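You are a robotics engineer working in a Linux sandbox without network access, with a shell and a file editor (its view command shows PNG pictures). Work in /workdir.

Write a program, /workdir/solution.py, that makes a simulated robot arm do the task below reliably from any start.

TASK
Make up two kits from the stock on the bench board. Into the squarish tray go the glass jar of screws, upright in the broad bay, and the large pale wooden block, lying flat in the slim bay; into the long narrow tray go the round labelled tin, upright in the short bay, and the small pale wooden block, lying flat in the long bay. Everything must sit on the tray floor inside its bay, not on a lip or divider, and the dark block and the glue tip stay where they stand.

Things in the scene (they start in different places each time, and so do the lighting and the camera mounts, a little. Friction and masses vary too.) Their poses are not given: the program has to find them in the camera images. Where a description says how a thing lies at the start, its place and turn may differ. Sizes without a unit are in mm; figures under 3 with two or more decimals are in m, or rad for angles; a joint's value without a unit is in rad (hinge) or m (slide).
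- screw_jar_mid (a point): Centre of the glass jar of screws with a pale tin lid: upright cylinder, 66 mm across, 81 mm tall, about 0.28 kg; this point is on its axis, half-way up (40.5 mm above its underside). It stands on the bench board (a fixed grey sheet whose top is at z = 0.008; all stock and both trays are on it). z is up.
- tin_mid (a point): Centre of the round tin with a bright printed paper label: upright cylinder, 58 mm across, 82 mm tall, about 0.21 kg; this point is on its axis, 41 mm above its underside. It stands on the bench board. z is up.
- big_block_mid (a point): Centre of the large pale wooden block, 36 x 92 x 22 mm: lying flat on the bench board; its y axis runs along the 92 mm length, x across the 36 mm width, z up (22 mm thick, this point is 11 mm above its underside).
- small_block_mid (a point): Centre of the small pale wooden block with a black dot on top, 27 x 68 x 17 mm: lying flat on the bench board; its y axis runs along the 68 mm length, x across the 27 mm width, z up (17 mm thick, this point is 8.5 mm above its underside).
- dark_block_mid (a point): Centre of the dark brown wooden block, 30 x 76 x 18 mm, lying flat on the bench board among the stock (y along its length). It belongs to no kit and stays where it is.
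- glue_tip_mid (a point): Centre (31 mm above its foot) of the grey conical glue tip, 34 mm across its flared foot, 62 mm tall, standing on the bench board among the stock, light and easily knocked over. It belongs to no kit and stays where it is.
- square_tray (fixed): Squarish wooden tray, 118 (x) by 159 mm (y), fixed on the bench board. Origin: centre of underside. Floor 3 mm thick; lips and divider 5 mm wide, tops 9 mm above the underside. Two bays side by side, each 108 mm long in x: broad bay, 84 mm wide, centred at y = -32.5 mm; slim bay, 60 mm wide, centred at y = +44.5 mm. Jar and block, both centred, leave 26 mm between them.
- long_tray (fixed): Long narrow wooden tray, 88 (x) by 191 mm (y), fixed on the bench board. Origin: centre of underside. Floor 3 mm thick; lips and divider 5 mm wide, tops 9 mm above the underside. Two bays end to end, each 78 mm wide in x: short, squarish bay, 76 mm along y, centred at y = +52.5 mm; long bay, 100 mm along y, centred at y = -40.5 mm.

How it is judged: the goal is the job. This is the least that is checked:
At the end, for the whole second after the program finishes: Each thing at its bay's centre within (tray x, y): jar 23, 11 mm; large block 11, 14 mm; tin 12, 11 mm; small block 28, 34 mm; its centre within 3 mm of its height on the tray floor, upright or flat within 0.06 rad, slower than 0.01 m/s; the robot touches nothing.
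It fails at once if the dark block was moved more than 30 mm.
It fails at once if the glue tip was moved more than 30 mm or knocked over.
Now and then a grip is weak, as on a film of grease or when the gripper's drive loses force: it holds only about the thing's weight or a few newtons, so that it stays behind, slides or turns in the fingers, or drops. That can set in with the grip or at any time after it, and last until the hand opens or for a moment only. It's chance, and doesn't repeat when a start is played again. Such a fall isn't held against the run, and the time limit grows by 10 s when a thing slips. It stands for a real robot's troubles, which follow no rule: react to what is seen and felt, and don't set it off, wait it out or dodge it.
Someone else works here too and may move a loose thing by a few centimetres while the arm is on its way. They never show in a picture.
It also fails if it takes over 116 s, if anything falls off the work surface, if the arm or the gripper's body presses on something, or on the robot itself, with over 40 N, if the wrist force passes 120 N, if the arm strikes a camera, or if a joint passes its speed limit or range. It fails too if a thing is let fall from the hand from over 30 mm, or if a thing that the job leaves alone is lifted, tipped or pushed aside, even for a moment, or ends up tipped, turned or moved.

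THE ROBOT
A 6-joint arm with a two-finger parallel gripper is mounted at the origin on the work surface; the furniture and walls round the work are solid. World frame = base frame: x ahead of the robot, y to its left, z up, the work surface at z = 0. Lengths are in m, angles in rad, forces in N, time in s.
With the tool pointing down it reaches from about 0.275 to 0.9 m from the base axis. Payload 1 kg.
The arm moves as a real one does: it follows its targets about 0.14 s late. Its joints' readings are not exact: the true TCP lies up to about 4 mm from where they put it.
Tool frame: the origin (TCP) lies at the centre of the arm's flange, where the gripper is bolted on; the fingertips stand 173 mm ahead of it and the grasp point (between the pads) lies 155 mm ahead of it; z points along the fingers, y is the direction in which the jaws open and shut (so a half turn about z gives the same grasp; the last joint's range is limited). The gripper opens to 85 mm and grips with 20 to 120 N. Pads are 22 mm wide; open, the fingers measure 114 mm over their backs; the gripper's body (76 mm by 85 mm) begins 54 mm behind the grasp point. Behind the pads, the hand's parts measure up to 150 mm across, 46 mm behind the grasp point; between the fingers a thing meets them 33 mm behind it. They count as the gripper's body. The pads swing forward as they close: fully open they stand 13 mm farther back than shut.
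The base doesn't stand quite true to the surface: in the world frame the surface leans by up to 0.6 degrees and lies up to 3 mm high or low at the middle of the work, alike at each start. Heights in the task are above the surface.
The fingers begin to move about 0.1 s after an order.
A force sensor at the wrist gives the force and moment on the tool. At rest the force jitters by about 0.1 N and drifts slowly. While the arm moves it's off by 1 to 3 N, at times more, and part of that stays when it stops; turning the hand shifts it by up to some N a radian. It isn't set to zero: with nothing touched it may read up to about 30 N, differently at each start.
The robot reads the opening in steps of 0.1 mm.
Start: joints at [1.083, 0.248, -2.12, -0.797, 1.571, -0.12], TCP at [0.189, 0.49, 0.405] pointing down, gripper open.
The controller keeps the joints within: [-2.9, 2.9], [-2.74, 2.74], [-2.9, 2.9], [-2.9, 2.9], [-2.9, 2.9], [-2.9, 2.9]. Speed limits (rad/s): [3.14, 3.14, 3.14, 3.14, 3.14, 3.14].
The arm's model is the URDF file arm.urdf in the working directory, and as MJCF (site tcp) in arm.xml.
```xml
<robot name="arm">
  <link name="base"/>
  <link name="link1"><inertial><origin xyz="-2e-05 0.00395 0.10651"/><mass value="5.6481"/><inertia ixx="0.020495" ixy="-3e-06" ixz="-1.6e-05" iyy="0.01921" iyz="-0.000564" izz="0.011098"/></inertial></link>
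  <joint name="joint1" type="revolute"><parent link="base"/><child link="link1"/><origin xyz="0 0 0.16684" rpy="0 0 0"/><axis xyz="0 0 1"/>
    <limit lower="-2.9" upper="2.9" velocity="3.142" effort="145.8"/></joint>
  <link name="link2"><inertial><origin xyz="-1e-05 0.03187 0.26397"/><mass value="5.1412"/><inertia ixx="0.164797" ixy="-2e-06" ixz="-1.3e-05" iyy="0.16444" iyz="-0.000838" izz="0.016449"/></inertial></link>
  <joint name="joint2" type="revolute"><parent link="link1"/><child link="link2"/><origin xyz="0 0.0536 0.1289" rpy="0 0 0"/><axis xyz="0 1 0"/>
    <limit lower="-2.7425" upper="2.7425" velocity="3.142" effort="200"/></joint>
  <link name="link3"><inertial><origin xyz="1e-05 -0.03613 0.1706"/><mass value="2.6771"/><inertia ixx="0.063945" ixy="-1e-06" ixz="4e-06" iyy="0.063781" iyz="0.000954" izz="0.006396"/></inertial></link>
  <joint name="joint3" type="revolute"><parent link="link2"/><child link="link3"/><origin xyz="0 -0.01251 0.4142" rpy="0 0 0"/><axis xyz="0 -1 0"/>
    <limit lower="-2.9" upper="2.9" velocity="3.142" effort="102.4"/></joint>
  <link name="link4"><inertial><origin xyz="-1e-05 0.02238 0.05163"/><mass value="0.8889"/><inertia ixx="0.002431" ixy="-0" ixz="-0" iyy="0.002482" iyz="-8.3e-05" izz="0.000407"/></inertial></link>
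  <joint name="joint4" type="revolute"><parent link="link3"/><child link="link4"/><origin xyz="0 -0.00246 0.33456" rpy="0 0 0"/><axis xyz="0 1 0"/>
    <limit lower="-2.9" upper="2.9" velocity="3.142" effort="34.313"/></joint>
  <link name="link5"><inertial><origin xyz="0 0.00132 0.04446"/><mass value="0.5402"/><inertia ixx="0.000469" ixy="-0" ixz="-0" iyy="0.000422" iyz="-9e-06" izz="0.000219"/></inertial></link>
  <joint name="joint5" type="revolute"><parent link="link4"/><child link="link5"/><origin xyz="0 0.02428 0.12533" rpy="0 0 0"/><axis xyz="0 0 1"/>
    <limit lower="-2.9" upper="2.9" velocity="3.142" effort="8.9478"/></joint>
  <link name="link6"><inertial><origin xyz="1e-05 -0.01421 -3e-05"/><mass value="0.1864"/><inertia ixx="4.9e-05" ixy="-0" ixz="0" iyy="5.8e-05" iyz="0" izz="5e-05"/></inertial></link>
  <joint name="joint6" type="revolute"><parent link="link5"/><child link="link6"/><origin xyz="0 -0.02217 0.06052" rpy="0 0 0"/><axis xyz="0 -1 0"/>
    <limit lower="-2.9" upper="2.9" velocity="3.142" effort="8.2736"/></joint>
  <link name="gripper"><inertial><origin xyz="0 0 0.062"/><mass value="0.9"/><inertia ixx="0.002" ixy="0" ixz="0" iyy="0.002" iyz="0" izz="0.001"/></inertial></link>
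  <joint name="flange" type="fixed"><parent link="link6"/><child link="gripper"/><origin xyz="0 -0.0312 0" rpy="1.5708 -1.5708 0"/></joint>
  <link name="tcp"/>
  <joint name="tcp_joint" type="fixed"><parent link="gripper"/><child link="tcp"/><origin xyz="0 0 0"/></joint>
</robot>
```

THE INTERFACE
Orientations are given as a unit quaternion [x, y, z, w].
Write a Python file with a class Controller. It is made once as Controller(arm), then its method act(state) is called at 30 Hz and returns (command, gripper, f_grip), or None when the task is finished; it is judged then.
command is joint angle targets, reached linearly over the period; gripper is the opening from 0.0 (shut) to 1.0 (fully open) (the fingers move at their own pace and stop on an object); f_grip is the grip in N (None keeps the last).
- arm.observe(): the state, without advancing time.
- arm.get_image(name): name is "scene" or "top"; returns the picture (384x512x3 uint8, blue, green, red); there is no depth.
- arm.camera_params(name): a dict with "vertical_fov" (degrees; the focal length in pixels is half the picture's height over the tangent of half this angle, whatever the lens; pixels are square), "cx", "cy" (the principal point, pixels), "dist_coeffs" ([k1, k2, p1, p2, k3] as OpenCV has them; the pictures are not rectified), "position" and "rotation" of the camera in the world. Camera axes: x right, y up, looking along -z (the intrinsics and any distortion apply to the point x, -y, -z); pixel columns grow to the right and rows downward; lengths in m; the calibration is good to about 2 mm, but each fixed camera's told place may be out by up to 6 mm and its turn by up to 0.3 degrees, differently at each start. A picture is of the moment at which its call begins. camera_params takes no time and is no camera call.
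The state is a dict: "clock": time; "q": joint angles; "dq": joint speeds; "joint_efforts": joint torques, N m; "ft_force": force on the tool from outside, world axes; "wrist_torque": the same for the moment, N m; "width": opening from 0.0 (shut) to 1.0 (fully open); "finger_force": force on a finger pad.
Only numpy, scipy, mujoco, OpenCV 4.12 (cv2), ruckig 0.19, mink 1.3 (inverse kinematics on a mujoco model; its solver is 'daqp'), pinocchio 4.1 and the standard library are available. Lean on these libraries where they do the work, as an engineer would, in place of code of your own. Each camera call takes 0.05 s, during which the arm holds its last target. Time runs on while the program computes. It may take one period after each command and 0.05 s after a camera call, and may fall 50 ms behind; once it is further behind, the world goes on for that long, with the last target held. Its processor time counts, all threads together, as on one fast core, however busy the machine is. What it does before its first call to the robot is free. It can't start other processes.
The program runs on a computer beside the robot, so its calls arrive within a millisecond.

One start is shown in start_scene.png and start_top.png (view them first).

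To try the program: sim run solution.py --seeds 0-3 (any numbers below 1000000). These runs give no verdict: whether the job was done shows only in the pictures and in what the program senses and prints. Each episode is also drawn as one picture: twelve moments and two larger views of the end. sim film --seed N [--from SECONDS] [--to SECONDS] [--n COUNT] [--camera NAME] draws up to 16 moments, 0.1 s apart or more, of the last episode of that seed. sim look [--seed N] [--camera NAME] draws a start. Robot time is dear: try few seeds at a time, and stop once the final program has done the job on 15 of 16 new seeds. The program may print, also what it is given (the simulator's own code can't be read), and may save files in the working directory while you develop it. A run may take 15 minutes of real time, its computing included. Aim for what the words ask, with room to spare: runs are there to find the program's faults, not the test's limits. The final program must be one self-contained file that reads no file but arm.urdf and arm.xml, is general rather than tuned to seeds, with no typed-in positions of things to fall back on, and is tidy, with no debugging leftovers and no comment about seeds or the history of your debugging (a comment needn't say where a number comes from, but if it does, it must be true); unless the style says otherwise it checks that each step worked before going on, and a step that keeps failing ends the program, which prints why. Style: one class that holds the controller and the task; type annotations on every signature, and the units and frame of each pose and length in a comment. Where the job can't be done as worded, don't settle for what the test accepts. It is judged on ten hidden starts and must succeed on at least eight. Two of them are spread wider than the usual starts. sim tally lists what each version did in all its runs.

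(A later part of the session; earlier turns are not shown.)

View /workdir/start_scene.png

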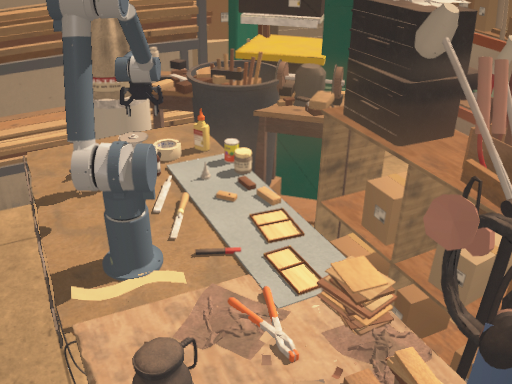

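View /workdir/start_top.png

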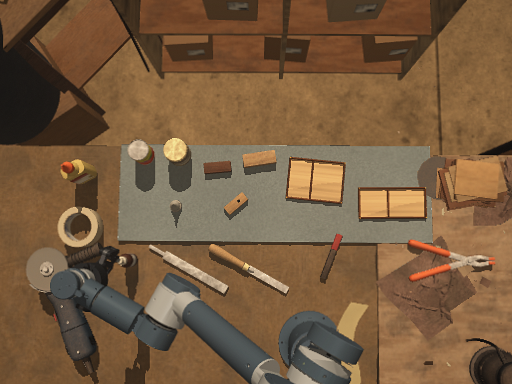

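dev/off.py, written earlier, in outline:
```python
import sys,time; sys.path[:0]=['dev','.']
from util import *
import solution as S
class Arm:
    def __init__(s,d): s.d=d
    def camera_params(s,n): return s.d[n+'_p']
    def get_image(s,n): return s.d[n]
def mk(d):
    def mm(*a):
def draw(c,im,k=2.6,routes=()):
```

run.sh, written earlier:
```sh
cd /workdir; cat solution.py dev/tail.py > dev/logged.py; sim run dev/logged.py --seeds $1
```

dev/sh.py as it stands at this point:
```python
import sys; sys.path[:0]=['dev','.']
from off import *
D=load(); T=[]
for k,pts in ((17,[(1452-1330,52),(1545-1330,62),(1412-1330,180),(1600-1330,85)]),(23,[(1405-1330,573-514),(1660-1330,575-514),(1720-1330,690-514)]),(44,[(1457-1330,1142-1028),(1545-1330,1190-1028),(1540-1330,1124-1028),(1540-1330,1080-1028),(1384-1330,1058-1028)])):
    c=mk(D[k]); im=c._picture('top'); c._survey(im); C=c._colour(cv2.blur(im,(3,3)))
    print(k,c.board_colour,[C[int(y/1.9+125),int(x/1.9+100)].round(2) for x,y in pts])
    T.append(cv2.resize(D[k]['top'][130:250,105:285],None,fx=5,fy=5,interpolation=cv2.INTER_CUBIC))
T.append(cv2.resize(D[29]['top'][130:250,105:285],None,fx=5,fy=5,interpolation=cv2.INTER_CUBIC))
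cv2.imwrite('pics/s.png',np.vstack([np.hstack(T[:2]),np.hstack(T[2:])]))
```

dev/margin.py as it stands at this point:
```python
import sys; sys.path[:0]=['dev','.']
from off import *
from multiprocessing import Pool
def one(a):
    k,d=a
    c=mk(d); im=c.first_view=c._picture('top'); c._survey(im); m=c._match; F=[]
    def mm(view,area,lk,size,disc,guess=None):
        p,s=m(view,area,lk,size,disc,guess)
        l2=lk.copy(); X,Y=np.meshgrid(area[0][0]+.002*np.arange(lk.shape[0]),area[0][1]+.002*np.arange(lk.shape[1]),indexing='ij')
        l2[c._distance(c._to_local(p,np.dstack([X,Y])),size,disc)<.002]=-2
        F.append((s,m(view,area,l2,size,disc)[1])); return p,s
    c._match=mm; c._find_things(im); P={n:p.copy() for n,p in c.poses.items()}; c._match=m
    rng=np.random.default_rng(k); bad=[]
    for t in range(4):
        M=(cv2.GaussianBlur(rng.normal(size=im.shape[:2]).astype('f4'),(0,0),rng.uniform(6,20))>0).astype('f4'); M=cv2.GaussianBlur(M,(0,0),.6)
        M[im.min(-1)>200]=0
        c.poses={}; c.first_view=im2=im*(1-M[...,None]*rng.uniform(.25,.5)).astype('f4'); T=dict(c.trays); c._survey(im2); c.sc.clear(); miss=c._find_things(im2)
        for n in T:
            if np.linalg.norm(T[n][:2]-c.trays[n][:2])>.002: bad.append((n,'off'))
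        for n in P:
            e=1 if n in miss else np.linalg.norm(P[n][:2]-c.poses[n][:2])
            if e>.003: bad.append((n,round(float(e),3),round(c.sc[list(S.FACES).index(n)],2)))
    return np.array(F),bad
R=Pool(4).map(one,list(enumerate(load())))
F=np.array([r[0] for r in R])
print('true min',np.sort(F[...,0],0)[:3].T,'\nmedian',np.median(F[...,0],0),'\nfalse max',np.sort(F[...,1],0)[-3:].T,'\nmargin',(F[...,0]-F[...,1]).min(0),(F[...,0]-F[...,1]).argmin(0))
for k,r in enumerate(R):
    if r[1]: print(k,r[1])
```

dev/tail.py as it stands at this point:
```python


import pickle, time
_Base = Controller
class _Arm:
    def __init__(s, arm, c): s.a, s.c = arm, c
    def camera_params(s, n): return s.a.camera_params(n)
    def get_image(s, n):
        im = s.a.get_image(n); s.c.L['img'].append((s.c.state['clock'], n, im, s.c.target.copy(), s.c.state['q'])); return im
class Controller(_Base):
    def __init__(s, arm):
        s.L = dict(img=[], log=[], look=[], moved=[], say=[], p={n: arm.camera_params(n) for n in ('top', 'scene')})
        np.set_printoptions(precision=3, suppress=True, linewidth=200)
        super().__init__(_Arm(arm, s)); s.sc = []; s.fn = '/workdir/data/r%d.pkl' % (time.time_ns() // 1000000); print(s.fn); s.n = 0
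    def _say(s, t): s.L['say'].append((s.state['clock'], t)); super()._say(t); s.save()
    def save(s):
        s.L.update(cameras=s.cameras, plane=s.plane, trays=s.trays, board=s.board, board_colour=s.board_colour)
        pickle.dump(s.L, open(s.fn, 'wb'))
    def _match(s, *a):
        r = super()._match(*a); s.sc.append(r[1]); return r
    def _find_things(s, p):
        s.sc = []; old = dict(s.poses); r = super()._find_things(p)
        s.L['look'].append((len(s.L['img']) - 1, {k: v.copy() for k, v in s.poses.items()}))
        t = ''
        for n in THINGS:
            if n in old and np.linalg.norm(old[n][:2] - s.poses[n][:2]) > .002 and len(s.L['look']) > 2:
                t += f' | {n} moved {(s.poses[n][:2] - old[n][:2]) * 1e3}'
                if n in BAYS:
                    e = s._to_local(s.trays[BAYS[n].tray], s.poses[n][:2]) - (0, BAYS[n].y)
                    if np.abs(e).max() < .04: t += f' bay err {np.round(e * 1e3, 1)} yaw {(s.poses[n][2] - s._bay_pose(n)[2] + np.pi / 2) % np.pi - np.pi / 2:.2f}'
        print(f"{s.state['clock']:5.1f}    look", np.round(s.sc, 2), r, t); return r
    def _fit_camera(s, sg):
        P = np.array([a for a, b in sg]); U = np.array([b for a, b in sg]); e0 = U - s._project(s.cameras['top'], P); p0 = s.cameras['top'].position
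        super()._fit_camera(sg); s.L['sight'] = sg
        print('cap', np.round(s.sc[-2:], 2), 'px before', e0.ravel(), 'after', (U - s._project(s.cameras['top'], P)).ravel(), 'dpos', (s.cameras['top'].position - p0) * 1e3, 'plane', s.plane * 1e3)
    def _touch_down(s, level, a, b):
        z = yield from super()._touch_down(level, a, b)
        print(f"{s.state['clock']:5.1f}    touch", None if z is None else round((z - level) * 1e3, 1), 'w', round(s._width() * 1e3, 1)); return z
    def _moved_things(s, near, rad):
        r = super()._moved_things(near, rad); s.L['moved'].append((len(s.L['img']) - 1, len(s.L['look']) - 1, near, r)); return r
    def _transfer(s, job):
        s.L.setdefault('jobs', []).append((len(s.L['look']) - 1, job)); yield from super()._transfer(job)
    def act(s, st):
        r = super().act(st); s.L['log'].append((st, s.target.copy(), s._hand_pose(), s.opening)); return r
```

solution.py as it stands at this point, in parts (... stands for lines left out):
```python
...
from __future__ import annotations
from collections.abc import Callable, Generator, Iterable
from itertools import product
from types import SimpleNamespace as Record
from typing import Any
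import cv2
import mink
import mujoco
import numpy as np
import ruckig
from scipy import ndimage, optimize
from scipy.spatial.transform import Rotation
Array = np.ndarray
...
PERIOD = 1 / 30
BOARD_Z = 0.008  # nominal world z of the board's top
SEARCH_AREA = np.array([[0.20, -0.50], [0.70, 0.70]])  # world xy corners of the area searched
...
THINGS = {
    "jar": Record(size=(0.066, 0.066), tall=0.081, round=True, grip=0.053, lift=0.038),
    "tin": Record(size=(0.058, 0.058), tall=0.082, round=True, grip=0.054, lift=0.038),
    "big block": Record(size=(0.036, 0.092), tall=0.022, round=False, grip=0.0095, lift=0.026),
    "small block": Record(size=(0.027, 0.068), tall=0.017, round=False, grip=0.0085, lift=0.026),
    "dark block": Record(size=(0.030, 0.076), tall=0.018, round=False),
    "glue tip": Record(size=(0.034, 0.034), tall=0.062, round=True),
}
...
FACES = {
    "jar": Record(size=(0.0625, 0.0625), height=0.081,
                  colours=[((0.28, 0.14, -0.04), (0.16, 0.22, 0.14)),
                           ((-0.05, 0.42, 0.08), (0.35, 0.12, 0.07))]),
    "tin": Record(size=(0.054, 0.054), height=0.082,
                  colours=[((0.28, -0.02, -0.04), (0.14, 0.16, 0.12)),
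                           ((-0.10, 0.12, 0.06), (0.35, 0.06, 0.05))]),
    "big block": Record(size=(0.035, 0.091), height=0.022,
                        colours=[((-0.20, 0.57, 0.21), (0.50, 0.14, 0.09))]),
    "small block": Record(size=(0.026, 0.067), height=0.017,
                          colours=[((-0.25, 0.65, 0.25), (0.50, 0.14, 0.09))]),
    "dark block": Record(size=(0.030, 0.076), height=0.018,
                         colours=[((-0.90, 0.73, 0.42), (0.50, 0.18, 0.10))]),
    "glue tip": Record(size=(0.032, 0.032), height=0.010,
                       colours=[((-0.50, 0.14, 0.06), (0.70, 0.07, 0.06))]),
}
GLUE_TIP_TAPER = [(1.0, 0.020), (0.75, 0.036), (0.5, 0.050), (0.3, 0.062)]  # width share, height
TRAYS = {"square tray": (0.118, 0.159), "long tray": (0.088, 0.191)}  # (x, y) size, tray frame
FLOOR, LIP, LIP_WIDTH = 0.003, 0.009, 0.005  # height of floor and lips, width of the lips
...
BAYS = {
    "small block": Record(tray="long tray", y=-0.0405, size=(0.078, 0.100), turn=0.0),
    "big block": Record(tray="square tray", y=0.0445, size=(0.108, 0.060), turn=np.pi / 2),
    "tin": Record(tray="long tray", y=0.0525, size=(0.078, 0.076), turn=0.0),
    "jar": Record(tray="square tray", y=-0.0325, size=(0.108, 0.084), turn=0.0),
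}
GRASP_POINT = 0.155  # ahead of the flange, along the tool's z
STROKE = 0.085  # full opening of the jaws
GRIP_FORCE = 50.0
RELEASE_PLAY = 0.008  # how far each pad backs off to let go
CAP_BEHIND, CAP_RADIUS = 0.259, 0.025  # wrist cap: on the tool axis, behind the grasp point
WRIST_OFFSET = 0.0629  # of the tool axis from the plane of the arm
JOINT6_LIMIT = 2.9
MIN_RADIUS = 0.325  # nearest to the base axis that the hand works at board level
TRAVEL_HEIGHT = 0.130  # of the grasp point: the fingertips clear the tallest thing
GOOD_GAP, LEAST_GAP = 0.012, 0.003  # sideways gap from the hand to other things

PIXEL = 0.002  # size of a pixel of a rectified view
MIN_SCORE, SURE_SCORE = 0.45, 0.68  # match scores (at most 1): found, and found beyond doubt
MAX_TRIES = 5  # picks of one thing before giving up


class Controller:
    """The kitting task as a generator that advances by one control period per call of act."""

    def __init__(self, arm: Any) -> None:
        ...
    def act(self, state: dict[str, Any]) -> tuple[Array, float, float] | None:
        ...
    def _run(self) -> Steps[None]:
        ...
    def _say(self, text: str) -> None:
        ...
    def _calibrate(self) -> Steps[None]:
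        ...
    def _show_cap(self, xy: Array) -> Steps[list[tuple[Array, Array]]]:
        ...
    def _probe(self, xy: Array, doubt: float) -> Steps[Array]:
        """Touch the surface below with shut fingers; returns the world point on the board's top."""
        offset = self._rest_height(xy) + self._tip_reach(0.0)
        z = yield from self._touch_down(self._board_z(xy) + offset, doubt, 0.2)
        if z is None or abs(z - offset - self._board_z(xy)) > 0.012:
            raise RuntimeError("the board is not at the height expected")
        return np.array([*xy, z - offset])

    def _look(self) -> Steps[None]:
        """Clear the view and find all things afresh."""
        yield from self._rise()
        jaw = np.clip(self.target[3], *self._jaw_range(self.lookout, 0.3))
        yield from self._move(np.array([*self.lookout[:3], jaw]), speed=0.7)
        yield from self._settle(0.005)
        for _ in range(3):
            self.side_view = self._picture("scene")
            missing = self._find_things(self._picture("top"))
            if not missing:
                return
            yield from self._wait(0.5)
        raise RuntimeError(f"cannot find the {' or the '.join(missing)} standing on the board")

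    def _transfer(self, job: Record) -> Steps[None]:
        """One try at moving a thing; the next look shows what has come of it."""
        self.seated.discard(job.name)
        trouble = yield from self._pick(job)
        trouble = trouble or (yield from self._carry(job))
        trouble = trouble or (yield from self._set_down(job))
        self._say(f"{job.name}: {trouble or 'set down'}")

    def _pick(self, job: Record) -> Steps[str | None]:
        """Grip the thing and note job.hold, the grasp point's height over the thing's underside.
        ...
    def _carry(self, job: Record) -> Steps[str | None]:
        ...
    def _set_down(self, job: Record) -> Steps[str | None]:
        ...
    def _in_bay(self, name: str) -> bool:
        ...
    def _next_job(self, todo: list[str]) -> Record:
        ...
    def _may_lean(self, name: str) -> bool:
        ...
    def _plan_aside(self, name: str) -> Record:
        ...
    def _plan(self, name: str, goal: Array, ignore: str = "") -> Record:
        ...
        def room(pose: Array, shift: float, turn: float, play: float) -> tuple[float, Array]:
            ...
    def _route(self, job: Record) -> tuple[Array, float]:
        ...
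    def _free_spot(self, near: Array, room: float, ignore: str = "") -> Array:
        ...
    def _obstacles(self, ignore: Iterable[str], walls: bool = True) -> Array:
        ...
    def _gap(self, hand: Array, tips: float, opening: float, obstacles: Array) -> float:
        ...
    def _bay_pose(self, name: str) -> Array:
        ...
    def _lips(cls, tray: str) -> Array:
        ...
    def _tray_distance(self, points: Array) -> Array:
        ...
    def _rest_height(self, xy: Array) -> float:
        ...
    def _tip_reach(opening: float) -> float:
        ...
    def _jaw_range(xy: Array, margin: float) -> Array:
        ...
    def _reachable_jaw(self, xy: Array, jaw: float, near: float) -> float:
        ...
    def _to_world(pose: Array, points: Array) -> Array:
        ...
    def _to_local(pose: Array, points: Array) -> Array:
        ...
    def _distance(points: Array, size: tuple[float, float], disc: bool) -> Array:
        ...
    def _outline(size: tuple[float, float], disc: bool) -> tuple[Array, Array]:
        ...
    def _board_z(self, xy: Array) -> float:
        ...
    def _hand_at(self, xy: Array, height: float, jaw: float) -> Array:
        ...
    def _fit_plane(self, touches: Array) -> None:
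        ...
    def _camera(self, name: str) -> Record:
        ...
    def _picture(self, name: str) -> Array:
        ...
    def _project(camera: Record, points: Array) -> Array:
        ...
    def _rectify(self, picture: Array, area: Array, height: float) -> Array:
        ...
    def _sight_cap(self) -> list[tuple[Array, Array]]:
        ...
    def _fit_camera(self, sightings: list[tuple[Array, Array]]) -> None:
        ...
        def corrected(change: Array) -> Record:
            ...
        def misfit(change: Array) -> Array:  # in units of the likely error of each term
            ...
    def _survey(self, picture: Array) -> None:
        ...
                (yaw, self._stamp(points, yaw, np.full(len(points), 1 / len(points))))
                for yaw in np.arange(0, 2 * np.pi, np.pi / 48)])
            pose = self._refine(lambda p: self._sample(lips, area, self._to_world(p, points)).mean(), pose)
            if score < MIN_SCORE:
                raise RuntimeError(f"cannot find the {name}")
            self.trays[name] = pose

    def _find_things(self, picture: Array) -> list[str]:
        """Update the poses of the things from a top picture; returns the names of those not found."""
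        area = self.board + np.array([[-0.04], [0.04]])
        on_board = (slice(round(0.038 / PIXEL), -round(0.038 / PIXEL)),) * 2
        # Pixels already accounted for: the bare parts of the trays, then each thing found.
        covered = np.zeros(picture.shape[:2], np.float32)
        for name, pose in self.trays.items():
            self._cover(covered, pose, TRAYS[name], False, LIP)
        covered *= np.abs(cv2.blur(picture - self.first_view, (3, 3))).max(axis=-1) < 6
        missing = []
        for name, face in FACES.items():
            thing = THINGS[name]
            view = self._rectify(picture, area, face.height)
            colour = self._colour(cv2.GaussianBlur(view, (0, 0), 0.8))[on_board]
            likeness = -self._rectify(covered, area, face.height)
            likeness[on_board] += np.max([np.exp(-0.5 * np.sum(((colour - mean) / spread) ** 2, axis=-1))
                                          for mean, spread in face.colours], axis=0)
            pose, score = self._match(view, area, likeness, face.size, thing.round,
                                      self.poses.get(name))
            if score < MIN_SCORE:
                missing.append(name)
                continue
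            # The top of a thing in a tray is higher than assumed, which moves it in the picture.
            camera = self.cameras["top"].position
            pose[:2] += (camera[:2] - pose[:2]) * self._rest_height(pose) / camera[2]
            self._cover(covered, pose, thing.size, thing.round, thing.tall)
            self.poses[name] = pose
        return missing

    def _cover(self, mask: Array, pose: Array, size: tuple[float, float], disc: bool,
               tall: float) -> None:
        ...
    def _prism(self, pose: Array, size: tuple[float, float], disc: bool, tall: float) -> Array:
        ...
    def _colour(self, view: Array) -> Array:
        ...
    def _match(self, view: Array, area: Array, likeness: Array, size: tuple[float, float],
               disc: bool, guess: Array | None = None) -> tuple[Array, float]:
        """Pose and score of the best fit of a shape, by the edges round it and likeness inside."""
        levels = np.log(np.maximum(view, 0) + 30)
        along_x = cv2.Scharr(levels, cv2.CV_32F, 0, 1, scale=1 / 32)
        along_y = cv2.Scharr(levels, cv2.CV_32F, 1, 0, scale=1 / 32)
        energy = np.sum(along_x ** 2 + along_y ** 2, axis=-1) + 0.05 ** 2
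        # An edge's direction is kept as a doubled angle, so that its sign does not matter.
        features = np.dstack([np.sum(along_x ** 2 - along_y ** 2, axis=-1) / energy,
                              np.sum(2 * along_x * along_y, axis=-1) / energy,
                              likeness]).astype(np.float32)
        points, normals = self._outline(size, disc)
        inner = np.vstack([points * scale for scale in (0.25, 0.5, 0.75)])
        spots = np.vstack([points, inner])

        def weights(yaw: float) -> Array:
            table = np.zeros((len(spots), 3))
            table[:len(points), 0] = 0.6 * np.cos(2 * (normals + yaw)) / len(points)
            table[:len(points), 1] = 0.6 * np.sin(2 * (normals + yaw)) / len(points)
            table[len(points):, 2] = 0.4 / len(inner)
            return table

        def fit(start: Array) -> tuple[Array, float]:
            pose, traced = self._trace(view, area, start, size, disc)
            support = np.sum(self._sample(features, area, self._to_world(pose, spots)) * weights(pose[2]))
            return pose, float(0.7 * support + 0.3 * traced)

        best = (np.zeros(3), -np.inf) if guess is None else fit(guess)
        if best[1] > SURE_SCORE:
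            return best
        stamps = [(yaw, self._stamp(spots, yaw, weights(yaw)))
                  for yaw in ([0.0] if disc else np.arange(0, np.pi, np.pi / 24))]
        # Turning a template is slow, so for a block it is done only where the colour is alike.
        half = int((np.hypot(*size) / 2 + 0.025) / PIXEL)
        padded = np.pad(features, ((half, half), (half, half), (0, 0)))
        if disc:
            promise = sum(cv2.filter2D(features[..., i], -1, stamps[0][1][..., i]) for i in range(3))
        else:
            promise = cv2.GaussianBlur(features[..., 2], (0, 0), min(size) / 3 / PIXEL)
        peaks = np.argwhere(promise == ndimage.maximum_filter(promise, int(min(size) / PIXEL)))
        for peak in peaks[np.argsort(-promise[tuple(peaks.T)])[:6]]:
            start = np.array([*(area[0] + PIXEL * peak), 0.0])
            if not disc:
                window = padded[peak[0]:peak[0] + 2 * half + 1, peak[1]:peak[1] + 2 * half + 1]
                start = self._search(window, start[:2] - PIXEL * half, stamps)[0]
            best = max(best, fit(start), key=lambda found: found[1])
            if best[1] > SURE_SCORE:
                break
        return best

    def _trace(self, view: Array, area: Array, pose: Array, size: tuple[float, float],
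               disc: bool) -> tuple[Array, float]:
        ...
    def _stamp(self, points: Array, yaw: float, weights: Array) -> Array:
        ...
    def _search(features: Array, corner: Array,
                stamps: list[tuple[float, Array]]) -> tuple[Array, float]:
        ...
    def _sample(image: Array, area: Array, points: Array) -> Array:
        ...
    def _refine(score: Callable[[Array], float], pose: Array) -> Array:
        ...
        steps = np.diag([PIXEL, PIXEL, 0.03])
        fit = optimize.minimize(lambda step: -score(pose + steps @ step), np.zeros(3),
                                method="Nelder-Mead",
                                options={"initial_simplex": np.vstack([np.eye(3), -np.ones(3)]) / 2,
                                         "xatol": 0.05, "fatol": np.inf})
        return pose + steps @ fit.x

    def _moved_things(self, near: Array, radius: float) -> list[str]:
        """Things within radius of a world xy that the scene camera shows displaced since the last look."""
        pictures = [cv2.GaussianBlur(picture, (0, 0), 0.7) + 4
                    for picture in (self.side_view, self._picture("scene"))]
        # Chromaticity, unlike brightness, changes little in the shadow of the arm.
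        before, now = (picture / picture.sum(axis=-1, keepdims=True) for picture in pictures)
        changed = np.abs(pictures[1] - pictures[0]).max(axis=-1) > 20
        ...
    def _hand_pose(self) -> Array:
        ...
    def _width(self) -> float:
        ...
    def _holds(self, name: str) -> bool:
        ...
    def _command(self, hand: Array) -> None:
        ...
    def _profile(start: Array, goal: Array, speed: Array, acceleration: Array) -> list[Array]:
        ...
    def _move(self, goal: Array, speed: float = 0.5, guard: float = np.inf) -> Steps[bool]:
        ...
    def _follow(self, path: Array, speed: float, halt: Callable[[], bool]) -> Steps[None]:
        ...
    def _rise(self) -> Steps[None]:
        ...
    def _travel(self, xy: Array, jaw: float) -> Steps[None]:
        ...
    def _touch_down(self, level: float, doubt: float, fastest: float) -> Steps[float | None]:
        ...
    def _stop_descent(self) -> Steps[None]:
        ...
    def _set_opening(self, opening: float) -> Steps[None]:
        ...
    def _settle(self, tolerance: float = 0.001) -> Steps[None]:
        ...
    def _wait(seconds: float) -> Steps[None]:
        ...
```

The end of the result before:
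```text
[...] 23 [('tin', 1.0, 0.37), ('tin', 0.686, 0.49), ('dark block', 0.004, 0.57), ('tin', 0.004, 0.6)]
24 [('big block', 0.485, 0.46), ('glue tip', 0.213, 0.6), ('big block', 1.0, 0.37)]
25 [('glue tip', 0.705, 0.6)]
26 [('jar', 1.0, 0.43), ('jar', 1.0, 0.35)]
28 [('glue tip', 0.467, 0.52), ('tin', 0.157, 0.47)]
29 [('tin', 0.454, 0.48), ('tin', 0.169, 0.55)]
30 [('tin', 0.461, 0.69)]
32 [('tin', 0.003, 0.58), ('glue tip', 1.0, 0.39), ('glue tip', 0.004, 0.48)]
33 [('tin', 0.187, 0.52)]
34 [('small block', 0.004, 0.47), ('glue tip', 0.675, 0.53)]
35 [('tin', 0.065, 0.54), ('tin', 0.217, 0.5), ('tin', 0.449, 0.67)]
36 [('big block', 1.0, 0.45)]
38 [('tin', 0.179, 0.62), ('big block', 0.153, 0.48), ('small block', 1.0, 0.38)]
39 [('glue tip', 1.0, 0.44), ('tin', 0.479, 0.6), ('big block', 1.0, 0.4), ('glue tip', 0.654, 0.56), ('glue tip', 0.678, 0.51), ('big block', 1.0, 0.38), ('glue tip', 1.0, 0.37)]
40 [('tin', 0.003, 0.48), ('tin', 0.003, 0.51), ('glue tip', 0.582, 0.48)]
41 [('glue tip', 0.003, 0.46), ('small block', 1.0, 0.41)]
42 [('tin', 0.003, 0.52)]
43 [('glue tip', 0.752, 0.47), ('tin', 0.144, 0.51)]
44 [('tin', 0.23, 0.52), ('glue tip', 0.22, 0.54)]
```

```bash
cd /workdir; python - <<'E'
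s=open('/workdir/solution.py').read()
def rep(a,b):
    global s
    assert s.count(a)==1,(s.count(a),a); s=s.replace(a,b)
def sub(a,b,new):
    global s
    i=s.index(a); j=s.index(b,i); s=s[:i]+new+s[j:]
rep('''        def fit(start: Array) -> tuple[Array, float]:
            pose, traced = self._trace(view, area, start, size, disc)
            support = np.sum(self._sample(features, area, self._to_world(pose, spots)) * weights(pose[2]))
            return pose, float(0.7 * support + 0.3 * traced)
''','''        def support(pose: Array) -> float:
            sampled = self._sample(features, area, self._to_world(pose, spots))
            return float(np.sum(sampled * weights(pose[2])))

        def fit(start: Array) -> tuple[Array, float]:
            if not flat:
                return start, support(start)
            pose, traced = self._trace(view, area, start, size, disc)
            return pose, 0.7 * support(pose) + 0.3 * traced
''')
rep('''               disc: bool, guess: Array | None = None) -> tuple[Array, float]:
        """Pose and score of the best fit of a shape, by the edges round it and likeness inside."""''','''               disc: bool, flat: bool = True, guess: Array | None = None) -> tuple[Array, float]:
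        """Pose and score of the best fit of a shape, by the edges round it and likeness inside.

        Only a flat face has the even colour that is needed to trace its outline as well.
        """''')
rep('''thing.round,
                                      self.poses.get(name))''','''thing.round,
                                      flat=name != "glue tip", guess=self.poses.get(name))''')
open('/workdir/solution.py','w').write(s)
E
sed -i 's/def mm(view,area,lk,size,disc,guess=None)/def mm(view,area,lk,size,disc,flat=True,guess=None)/; s/m(view,area,lk,size,disc,guess)/m(view,area,lk,size,disc,flat,guess)/; s/m(view,area,l2,size,disc)/m(view,area,l2,size,disc,flat)/; s/range(4):/range(int(sys.argv[1])):/' dev/margin.py; sed -i 's/def mm(\*a):/def mm(*a,**k):/; s/r=m(\*a);/r=m(*a,**k);/' dev/off.py; sed -i 's/def _match(s, \*a)/def _match(s, *a, **k)/; s/_match(\*a)/_match(*a, **k)/' dev/tail.py
OMP_NUM_THREADS=1 python dev/margin.py 0
cat > dev/tipc.py <<'E'
import sys; sys.path[:0]=['dev','.']
from off import *
T=[]
for k,d in enumerate(load()):
    c=mk(d); im=c.first_view=c._picture('top'); c._survey(im); c._find_things(im); p=c.poses.get('glue tip')
    if p is None: continue
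    area=p[:2]+np.array([[-.04],[.04]]); v=c._rectify(im,area,.01); C=c._colour(cv2.GaussianBlur(v,(0,0),.8))[15:26,15:26].reshape(-1,3)
    print(k,C.mean(0),C.std(0),round(c.sc[-1],2)); T.append(cv2.resize(np.clip(v,0,255).astype('u1'),None,fx=4,fy=4,interpolation=cv2.INTER_CUBIC))
T+= [T[0]*0]*(45-len(T))
cv2.imwrite('pics/s.png',np.vstack([np.hstack(T[i:i+9]) for i in range(0,45,9)]))
E
python dev/tipc.py
```

View /workdir/pics/s.png

```text
true min [[0.745 0.759 0.77 ]
 [0.535 0.729 0.739]
 [0.552 0.605 0.61 ]
 [0.601 0.633 0.654]
 [0.645 0.659 0.661]
 [0.534 0.591 0.596]] 
median [0.858 0.825 0.76  0.757 0.773 0.7  ] 
false max [[0.432 0.452 0.513]
 [0.424 0.436 0.442]
 [0.449 0.481 0.482]
 [0.51  0.524 0.557]
 [0.346 0.37  0.37 ]
 [0.525 0.528 0.566]] 
margin [0.271 0.187 0.156 0.166 0.32  0.124] [21 23 44 30 23 17]
0 [-0.845  0.136  0.057] [0.153 0.017 0.009] 0.72
1 [-0.405  0.12   0.023] [0.154 0.021 0.007] 0.62
2 [-0.567  0.163  0.092] [0.118 0.019 0.012] 0.62
3 [-0.59   0.181  0.068] [0.111 0.011 0.005] 0.71
4 [-0.68   0.193  0.096] [0.179 0.016 0.009] 0.61
5 [-0.574  0.162  0.055] [0.175 0.009 0.006] 0.69
6 [-0.598  0.126  0.068] [0.133 0.011 0.007] 0.84
7 [-0.649  0.166  0.047] [0.144 0.014 0.007] 0.74
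8 [-0.707  0.21   0.101] [0.163 0.012 0.007] 0.61
9 [-0.352  0.163  0.063] [0.096 0.009 0.005] 0.7
10 [-0.653  0.116  0.051] [0.171 0.013 0.007] 0.75
11 [-0.789  0.134  0.093] [0.13  0.013 0.007] 0.73
12 [-0.612  0.121  0.063] [0.147 0.014 0.009] 0.65
13 [-0.687  0.128  0.017] [0.163 0.01  0.006] 0.68
14 [-0.552  0.16   0.072] [0.165 0.015 0.009] 0.77
15 [-0.568  0.122  0.028] [0.123 0.007 0.005] 0.68
16 [-0.353  0.155  0.04 ] [0.114 0.009 0.005] 0.72
17 [-0.415  0.129  0.038] [0.231 0.012 0.009] 0.59
18 [-0.626  0.155  0.085] [0.169 0.01  0.007] 0.73
19 [-0.724  0.175  0.048] [0.167 0.02  0.008] 0.66
20 [-0.656  0.118  0.034] [0.172 0.011 0.007] 0.75
21 [-0.69   0.136  0.044] [0.097 0.016 0.01 ] 0.66
22 [-0.599  0.127  0.043] [0.139 0.011 0.007] 0.73
23 [-0.093  0.173  0.085] [0.196 0.012 0.008] 0.53
24 [-0.573  0.108  0.057] [0.13  0.011 0.008] 0.73
25 [-0.662  0.16   0.09 ] [0.152 0.018 0.01 ] 0.69
26 [-0.658  0.115  0.067] [0.183 0.015 0.01 ] 0.69
27 [-0.746  0.168  0.078] [0.213 0.012 0.006] 0.78
28 [-0.576  0.121  0.072] [0.139 0.007 0.005] 0.76
29 [-0.213  0.139  0.08 ] [0.216 0.012 0.007] 0.64
30 [-0.626  0.162  0.116] [0.169 0.011 0.008] 0.65
31 [-0.52   0.146  0.086] [0.138 0.012 0.007] 0.68
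32 [-0.652  0.111  0.029] [0.164 0.01  0.006] 0.67
33 [-0.386  0.15   0.068] [0.181 0.014 0.008] 0.74
34 [-0.47   0.124  0.048] [0.121 0.011 0.006] 0.79
35 [-0.592  0.173  0.071] [0.121 0.018 0.01 ] 0.65
36 [-0.66   0.14   0.094] [0.156 0.013 0.009] 0.7
37 [-0.505  0.183  0.108] [0.148 0.013 0.008] 0.6
38 [-0.641  0.119  0.061] [0.115 0.014 0.009] 0.79
39 [-0.414  0.135  0.064] [0.103 0.011 0.007] 0.75
40 [-0.613  0.146  0.061] [0.222 0.017 0.007] 0.75
41 [-0.635  0.133  0.041] [0.227 0.017 0.008] 0.71
42 [-0.663  0.154  0.059] [0.124 0.009 0.006] 0.79
43 [-0.889  0.171  0.072] [0.171 0.014 0.007] 0.68
44 [-0.392  0.112  0.028] [0.16  0.039 0.01 ] 0.62
```

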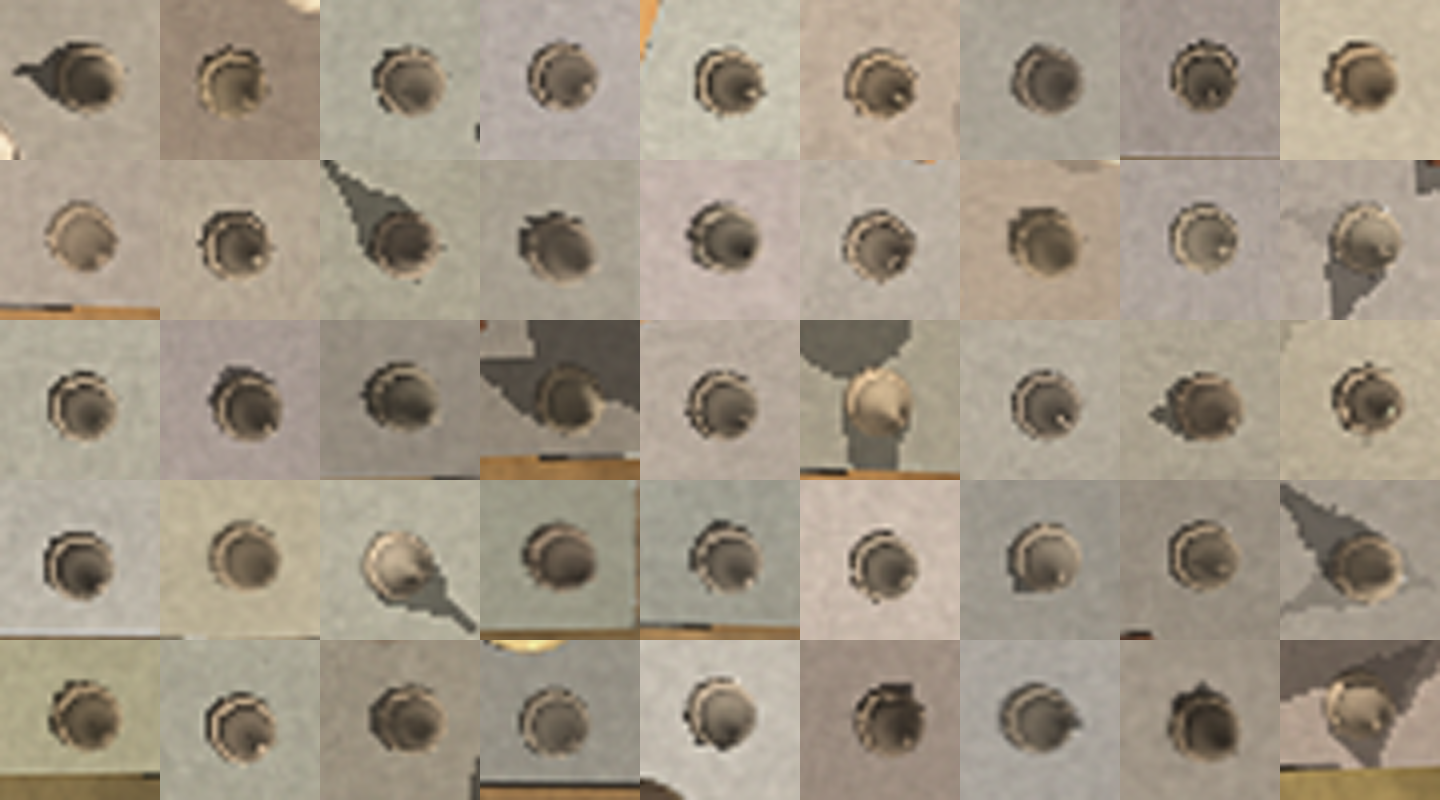

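```bash
cd /workdir; python - <<'E'
s=open('/workdir/solution.py').read()
def rep(a,b):
    global s
    assert s.count(a)==1,(s.count(a),a); s=s.replace(a,b)
def sub(a,b,new):
    global s
    i=s.index(a); j=s.index(b,i); s=s[:i]+new+s[j:]
rep('''                return start, support(start)
''','''                around = self._sample(features, area, self._to_world(start, 1.7 * points))[:, 2]
                return start, support(start) - 0.4 * float(np.abs(around).mean())
''')
rep("Only a flat face has the even colour that is needed to trace its outline as well.","A flat face is confirmed by tracing its outline, any other by the bare board round it.")
sub("    def _look(","    def _transfer",'''    def _look(self) -> Steps[None]:
        """Clear the view and find all things afresh, shifting the arm's shadow if it is in the way."""
        yield from self._rise()
        scores = dict.fromkeys(THINGS, 0.0)
        for swing in (0.0, 0.35, 0.7):
            xy = self._to_world(np.array([0.0, 0.0, swing]), self.lookout[:2])
            jaw = np.clip(self.target[3], *self._jaw_range(xy, 0.3))
            yield from self._move(np.array([*xy, self.lookout[2], jaw]), speed=0.7)
            yield from self._settle(0.005)
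            self.side_view = self._picture("scene")
            for name, (pose, score) in self._find_things(self._picture("top")).items():
                if score > scores[name]:
                    self.poses[name], scores[name] = pose, score
            if min(scores.values()) > CLEAR_SCORE:
                return
        if missing := [name for name in THINGS if scores[name] < MIN_SCORE]:
            raise RuntimeError(f"cannot find the {' or the '.join(missing)} standing on the board")

''')
rep("MIN_SCORE, SURE_SCORE = 0.45, 0.68  # match scores (at most 1): found, and found beyond doubt","# Match scores (at most 1) that count as found, as needing no second look, and as beyond doubt.\nMIN_SCORE, CLEAR_SCORE, SURE_SCORE = 0.45, 0.54, 0.68")
rep('''-> list[str]:
        """Update the poses of the things from a top picture; returns the names of those not found."""''','''-> dict[str, tuple[Array, float]]:
        """Pose and match score of each thing that a top picture shows."""''')
rep("        missing = []\n","        found = {}\n")
rep("                missing.append(name)\n","")
rep("            self.poses[name] = pose\n        return missing","            found[name] = (pose, score)\n        return found")
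open('/workdir/solution.py','w').write(s)
s=open('/workdir/dev/tail.py').read()
rep("        s.L['look'].append((len(s.L['img']) - 1, {k: v.copy() for k, v in s.poses.items()}))\n","        new = {**old, **{k: v[0].copy() for k, v in r.items()}}; s.L['look'].append((len(s.L['img']) - 1, new))\n")
s=s.replace("s.poses[n]","new[n]").replace("np.round(s.sc, 2), r, t","np.round(s.sc, 2), t").replace(" and len(s.L['look']) > 2"," and s.state['clock'] > 20").replace("(new[n][:2] - old[n][:2]) * 1e3}","np.round((new[n][:2] - old[n][:2]) * 1e3)}")
open('/workdir/dev/tail.py','w').write(s)
s=open('/workdir/dev/off.py').read()
rep("    c._match=mm\n","    c._match=mm; ft=c._find_things\n    def f2(im):\n        r=ft(im); c.poses.update({k:v[0] for k,v in r.items()}); return [n for n in S.THINGS if n not in r]\n    c._find_things=f2\n")
open('/workdir/dev/off.py','w').write(s)
E
OMP_NUM_THREADS=1 python dev/margin.py 0;  python dev/off.py plan > dev/off.txt; awk '/^    /' dev/off.txt | awk '{g=($2=="block")?$3:$2; if(g<0.01)print}'; grep -E 'moving|0.0115| 0.1 0|0.075 0|0.055 0' dev/off.txt; bash dev/run.sh 105,111,132,5
```

```text
true min [[0.745 0.759 0.77 ]
 [0.535 0.729 0.739]
 [0.552 0.605 0.61 ]
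 [0.601 0.633 0.654]
 [0.645 0.659 0.661]
 [0.505 0.566 0.569]] 
median [0.858 0.825 0.76  0.757 0.773 0.669] 
false max [[0.432 0.452 0.513]
 [0.424 0.436 0.442]
 [0.449 0.481 0.482]
 [0.51  0.524 0.557]
 [0.346 0.37  0.37 ]
 [0.37  0.385 0.403]] 
margin [0.271 0.187 0.156 0.166 0.32  0.232] [21 23 44 30 23 37]
    small block 0.009 [0.334 0.337 1.26 ] [ 0.468  0.04  -0.137] 0.041 0.0085 0.038 0.17
    big block 0.006 [0.398 0.394 0.253] [ 0.483 -0.169 -1.571] 0.046 0.0095 0.055 0.17
    small block 0.007 [0.524 0.379 0.009] [0.435 0.022 0.175] 0.037 0.0085 0.038 0.15
    big block 0.006 [0.398 0.394 0.253] [ 0.483 -0.169 -1.571] 0.046 0.0095 0.055 0.17
    tin 0.03 [ 0.511  0.467 -1.047] [0.452 0.027 0.195] 0.084 0.054 0.1 0.17
seed 105: ran (68.52 s, 0.87 s of it while the program computed)
  peaks (forces smoothed over 0.04 s; joint_speed as a share of its limit): {'wrist_N': 12.49, 'joint_speed': 0.61}; upsets: ['screw_jar was moved 29 mm at 1.3 s']
  printed:
    /workdir/data/r1799217181601.pkl
      0.0    look [0.9  0.84 0.79 0.77 0.8  0.73] 
      3.9    touch 3.8 w -0.0
      8.8    touch -5.0 w 0.0
     12.5    touch 0.4 w 0.0
    cap [0.78 0.84] px before [-1.457 -2.841 -4.141 -0.5   -5.709  0.619] after [-0.002 -0.204 -0.027 -0.056 -0.01   0.237] dpos [-3.718 -4.896 13.526] plane [ 7.883 -1.604  9.165]
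     15.3    look [0.9  0.85 0.83 0.75 0.82 0.7 ] 
     22.8    touch 0.1 w 25.0
     23.2 s  small block: set down
     25.6    look [0.91 0.86 0.79 0.77 0.81 0.7 ]  | small block moved [  53. -251.] bay err [ 1.  -1.5] yaw -0.01
     30.1 s  big block: it stayed behind
     31.7    look [0.9  0.85 0.8  0.78 0.82 0.7 ] 
     40.2    touch 12.7 w 34.3
     40.6 s  big block: it landed +13 mm off the height expected
     43.2    look [0.91 0.84 0.8  0.77 0.81 0.7 ]  | big block moved [  54. -540.] bay err [ 1.4 -1.2] yaw -0.03
     51.5    touch 0.2 w 56.5
     51.9 s  tin: set down
     54.0    look [0.9  0.86 0.8  0.76 0.82 0.7 ]  | tin moved [ 111. -229.] bay err [-1.3  1.4] yaw -0.02
     64.1    touch -0.4 w 63.7
     64.5 s  jar: set down
     67.0    look [0.85 0.86 0.8  0.78 0.81 0.7 ]  | jar moved [ -63. -768.] bay err [ 0.7 -1.5] yaw -0.00
     67.0 s  done: both kits are made up
seed 111: ran (82.65 s, 4.87 s of it while the program computed)
  peaks (forces smoothed over 0.04 s; joint_speed as a share of its limit): {'wrist_N': 13.89, 'joint_speed': 0.51}
  printed:
    /workdir/data/r1799217181601.pkl
      0.0    look [0.85 0.65 0.68 0.76 0.69 0.51] 
      1.5    look [0.79 0.72 0.71 0.75 0.68 0.5 ] 
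      2.6    look [0.8  0.72 0.71 0.76 0.71 0.5 ] 
      7.5    touch 0.1 w 0.0
     11.8    touch -1.7 w 0.0
     15.8    touch -1.1 w 0.0
    cap [0.8  0.86] px before [3.326 0.806 2.18  0.846 0.556 1.691] after [ 0.027  0.145  0.243 -0.53  -0.236  0.388] dpos [ 0.705  4.623 10.814] plane [6.636 0.261 7.415]
     18.7    look [0.84 0.67 0.67 0.76 0.67 0.52] 
     20.1    look [0.77 0.69 0.71 0.74 0.66 0.51] 
     21.3    look [0.76 0.74 0.71 0.75 0.69 0.51] 
     29.5    touch -0.4 w 25.1
     29.9 s  small block: set down
     32.3    look [0.84 0.61 0.66 0.52 0.68 0.52]  | tin moved [-3. -1.] | small block moved [  54. -279.] bay err [ 0.1 -1.4] yaw -0.02
     33.8    look [0.77 0.75 0.7  0.52 0.66 0.51]  | tin moved [2. 1.]
     35.1    look [0.76 0.74 0.7  0.55 0.7  0.52] 
     44.3    touch -0.8 w 34.4
     44.7 s  big block: set down
     47.4    look [0.83 0.69 0.7  0.52 0.67 0.51]  | big block moved [-135. -326.] bay err [-1.9 -0.2] yaw 0.01
     48.7    look [0.78 0.72 0.73 0.51 0.66 0.51] 
     50.0    look [0.78 0.73 0.73 0.55 0.69 0.51] 
     60.1    touch -1.5 w 56.5
     60.5 s  tin: set down
     62.6    look [0.83 0.73 0.73 0.52 0.67 0.51]  | tin moved [ -88. -435.] bay err [1.8 1.4] yaw -0.19
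     64.0    look [0.78 0.69 0.72 0.5  0.67 0.51] 
     65.4    look [0.77 0.73 0.73 0.56 0.68 0.52]  | tin moved [-2.  1.] bay err [0.1 2.7] yaw -0.19
     75.3    touch -0.9 w 63.7
     75.8 s  jar: set down
     78.4    look [0.78 0.72 0.74 0.53 0.67 0.51]  | jar moved [   4. -617.] bay err [-1.8  2. ] yaw -0.06 | tin moved [ 2. -1.] bay err [2.  1.3] yaw -0.19
     79.7    look [0.77 0.69 0.73 0.52 0.66 0.5 ]  | glue tip moved [2. 0.]
     81.0    look [0.78 0.68 0.73 0.56 0.68 0.5 ]  | tin moved [-3. -1.] bay err [-0.6  1.2] yaw -0.19
     81.0 s  done: both kits are made up
seed 132: ran (64.03 s, 1.81 s of it while the program computed)
  peaks (forces smoothed over 0.04 s; joint_speed as a share of its limit): {'wrist_N': 12.79, 'joint_speed': 0.55}
  printed:
    /workdir/data/r1799217181586.pkl
      0.0    look [0.92 0.81 0.59 0.73 0.78 0.58] 
      4.5    touch 0.1 w 0.0
      8.7    touch -1.6 w 0.0
     12.4    touch -0.4 w 0.0
    cap [0.85 0.86] px before [ 2.864 -0.597  1.934 -0.379  0.507 -0.544] after [ 0.005 -0.056  0.144  0.074 -0.116 -0.034] dpos [-2.498  4.614 12.265] plane [ 7.151 -0.584  7.339]
     15.3    look [0.91 0.82 0.64 0.73 0.79 0.6 ] 
     23.8    touch -0.7 w 25.1
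     24.2 s  small block: set down
     26.9    look [0.92 0.82 0.6  0.66 0.79 0.6 ]  | small block moved [ -58. -434.] bay err [ 1.6 -0.6] yaw 0.01
     35.0    touch -0.2 w 34.4
     35.4 s  big block: set down
     37.7    look [0.92 0.82 0.73 0.67 0.79 0.6 ]  | big block moved [  88. -209.] bay err [5.2 0.5] yaw 0.02
     48.1    touch -1.8 w 56.5
     48.5 s  tin: set down
     50.9    look [0.92 0.83 0.73 0.67 0.78 0.59]  | tin moved [ -88. -653.] bay err [ 2.9 -0.2] yaw -0.18
     59.7    touch -0.9 w 63.7
     60.1 s  jar: set down
     62.4    look [0.84 0.85 0.7  0.68 0.79 0.59]  | jar moved [  32. -410.] bay err [0.6 0.2] yaw -0.15
     62.4 s  done: both kits are made up
seed 5: ran (63.84 s, 1.23 s of it while the program computed)
  peaks (forces smoothed over 0.04 s; joint_speed as a share of its limit): {'wrist_N': 12.77, 'joint_speed': 0.61}
  printed:
    /workdir/data/r1799217182946.pkl
      0.0    look [0.82 0.78 0.75 0.6  0.86 0.66] 
      4.1    touch 1.2 w 0.0
      8.8    touch -2.8 w 0.0
     12.5    touch -0.5 w 0.0
    cap [0.79 0.89] px before [ 1.593  0.486 -0.646  2.043 -1.955  2.046] after [ 0.056 -0.181 -0.104  0.071  0.052  0.116] dpos [ 0.244  0.535 14.657] plane [ 7.264 -0.967  8.014]
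     15.4    look [0.83 0.79 0.75 0.62 0.86 0.7 ] 
     24.1    touch -0.2 w 25.1
     24.5 s  small block: set down
     27.3    look [0.82 0.78 0.74 0.78 0.86 0.71]  | small block moved [ -35. -397.] bay err [0.3 0. ] yaw -0.01
     34.8    touch -0.6 w 34.4
     35.2 s  big block: set down
     37.5    look [0.82 0.78 0.68 0.78 0.87 0.71]  | big block moved [   2. -265.] bay err [0.3 0.3] yaw -0.00
     47.4    touch -1.0 w 56.5
     47.8 s  tin: set down
     50.3    look [0.82 0.77 0.68 0.79 0.87 0.71]  | tin moved [  -8. -629.] bay err [-0.   1.7] yaw 0.18
     59.6    touch -1.3 w 63.7
     60.0 s  jar: set down
     62.3    look [0.73 0.77 0.68 0.78 0.87 0.71]  | jar moved [ -74. -521.] bay err [-1.3  1.1] yaw 0.09
     62.3 s  done: both kits are made up
seed 5 drawn, picture: /workdir/pics/film_56_5.png
seed 105 drawn, picture: /workdir/pics/film_56_105.png
seed 111 drawn, picture: /workdir/pics/film_56_111.png
seed 132 drawn, picture: /workdir/pics/film_56_132.png
4 run
```

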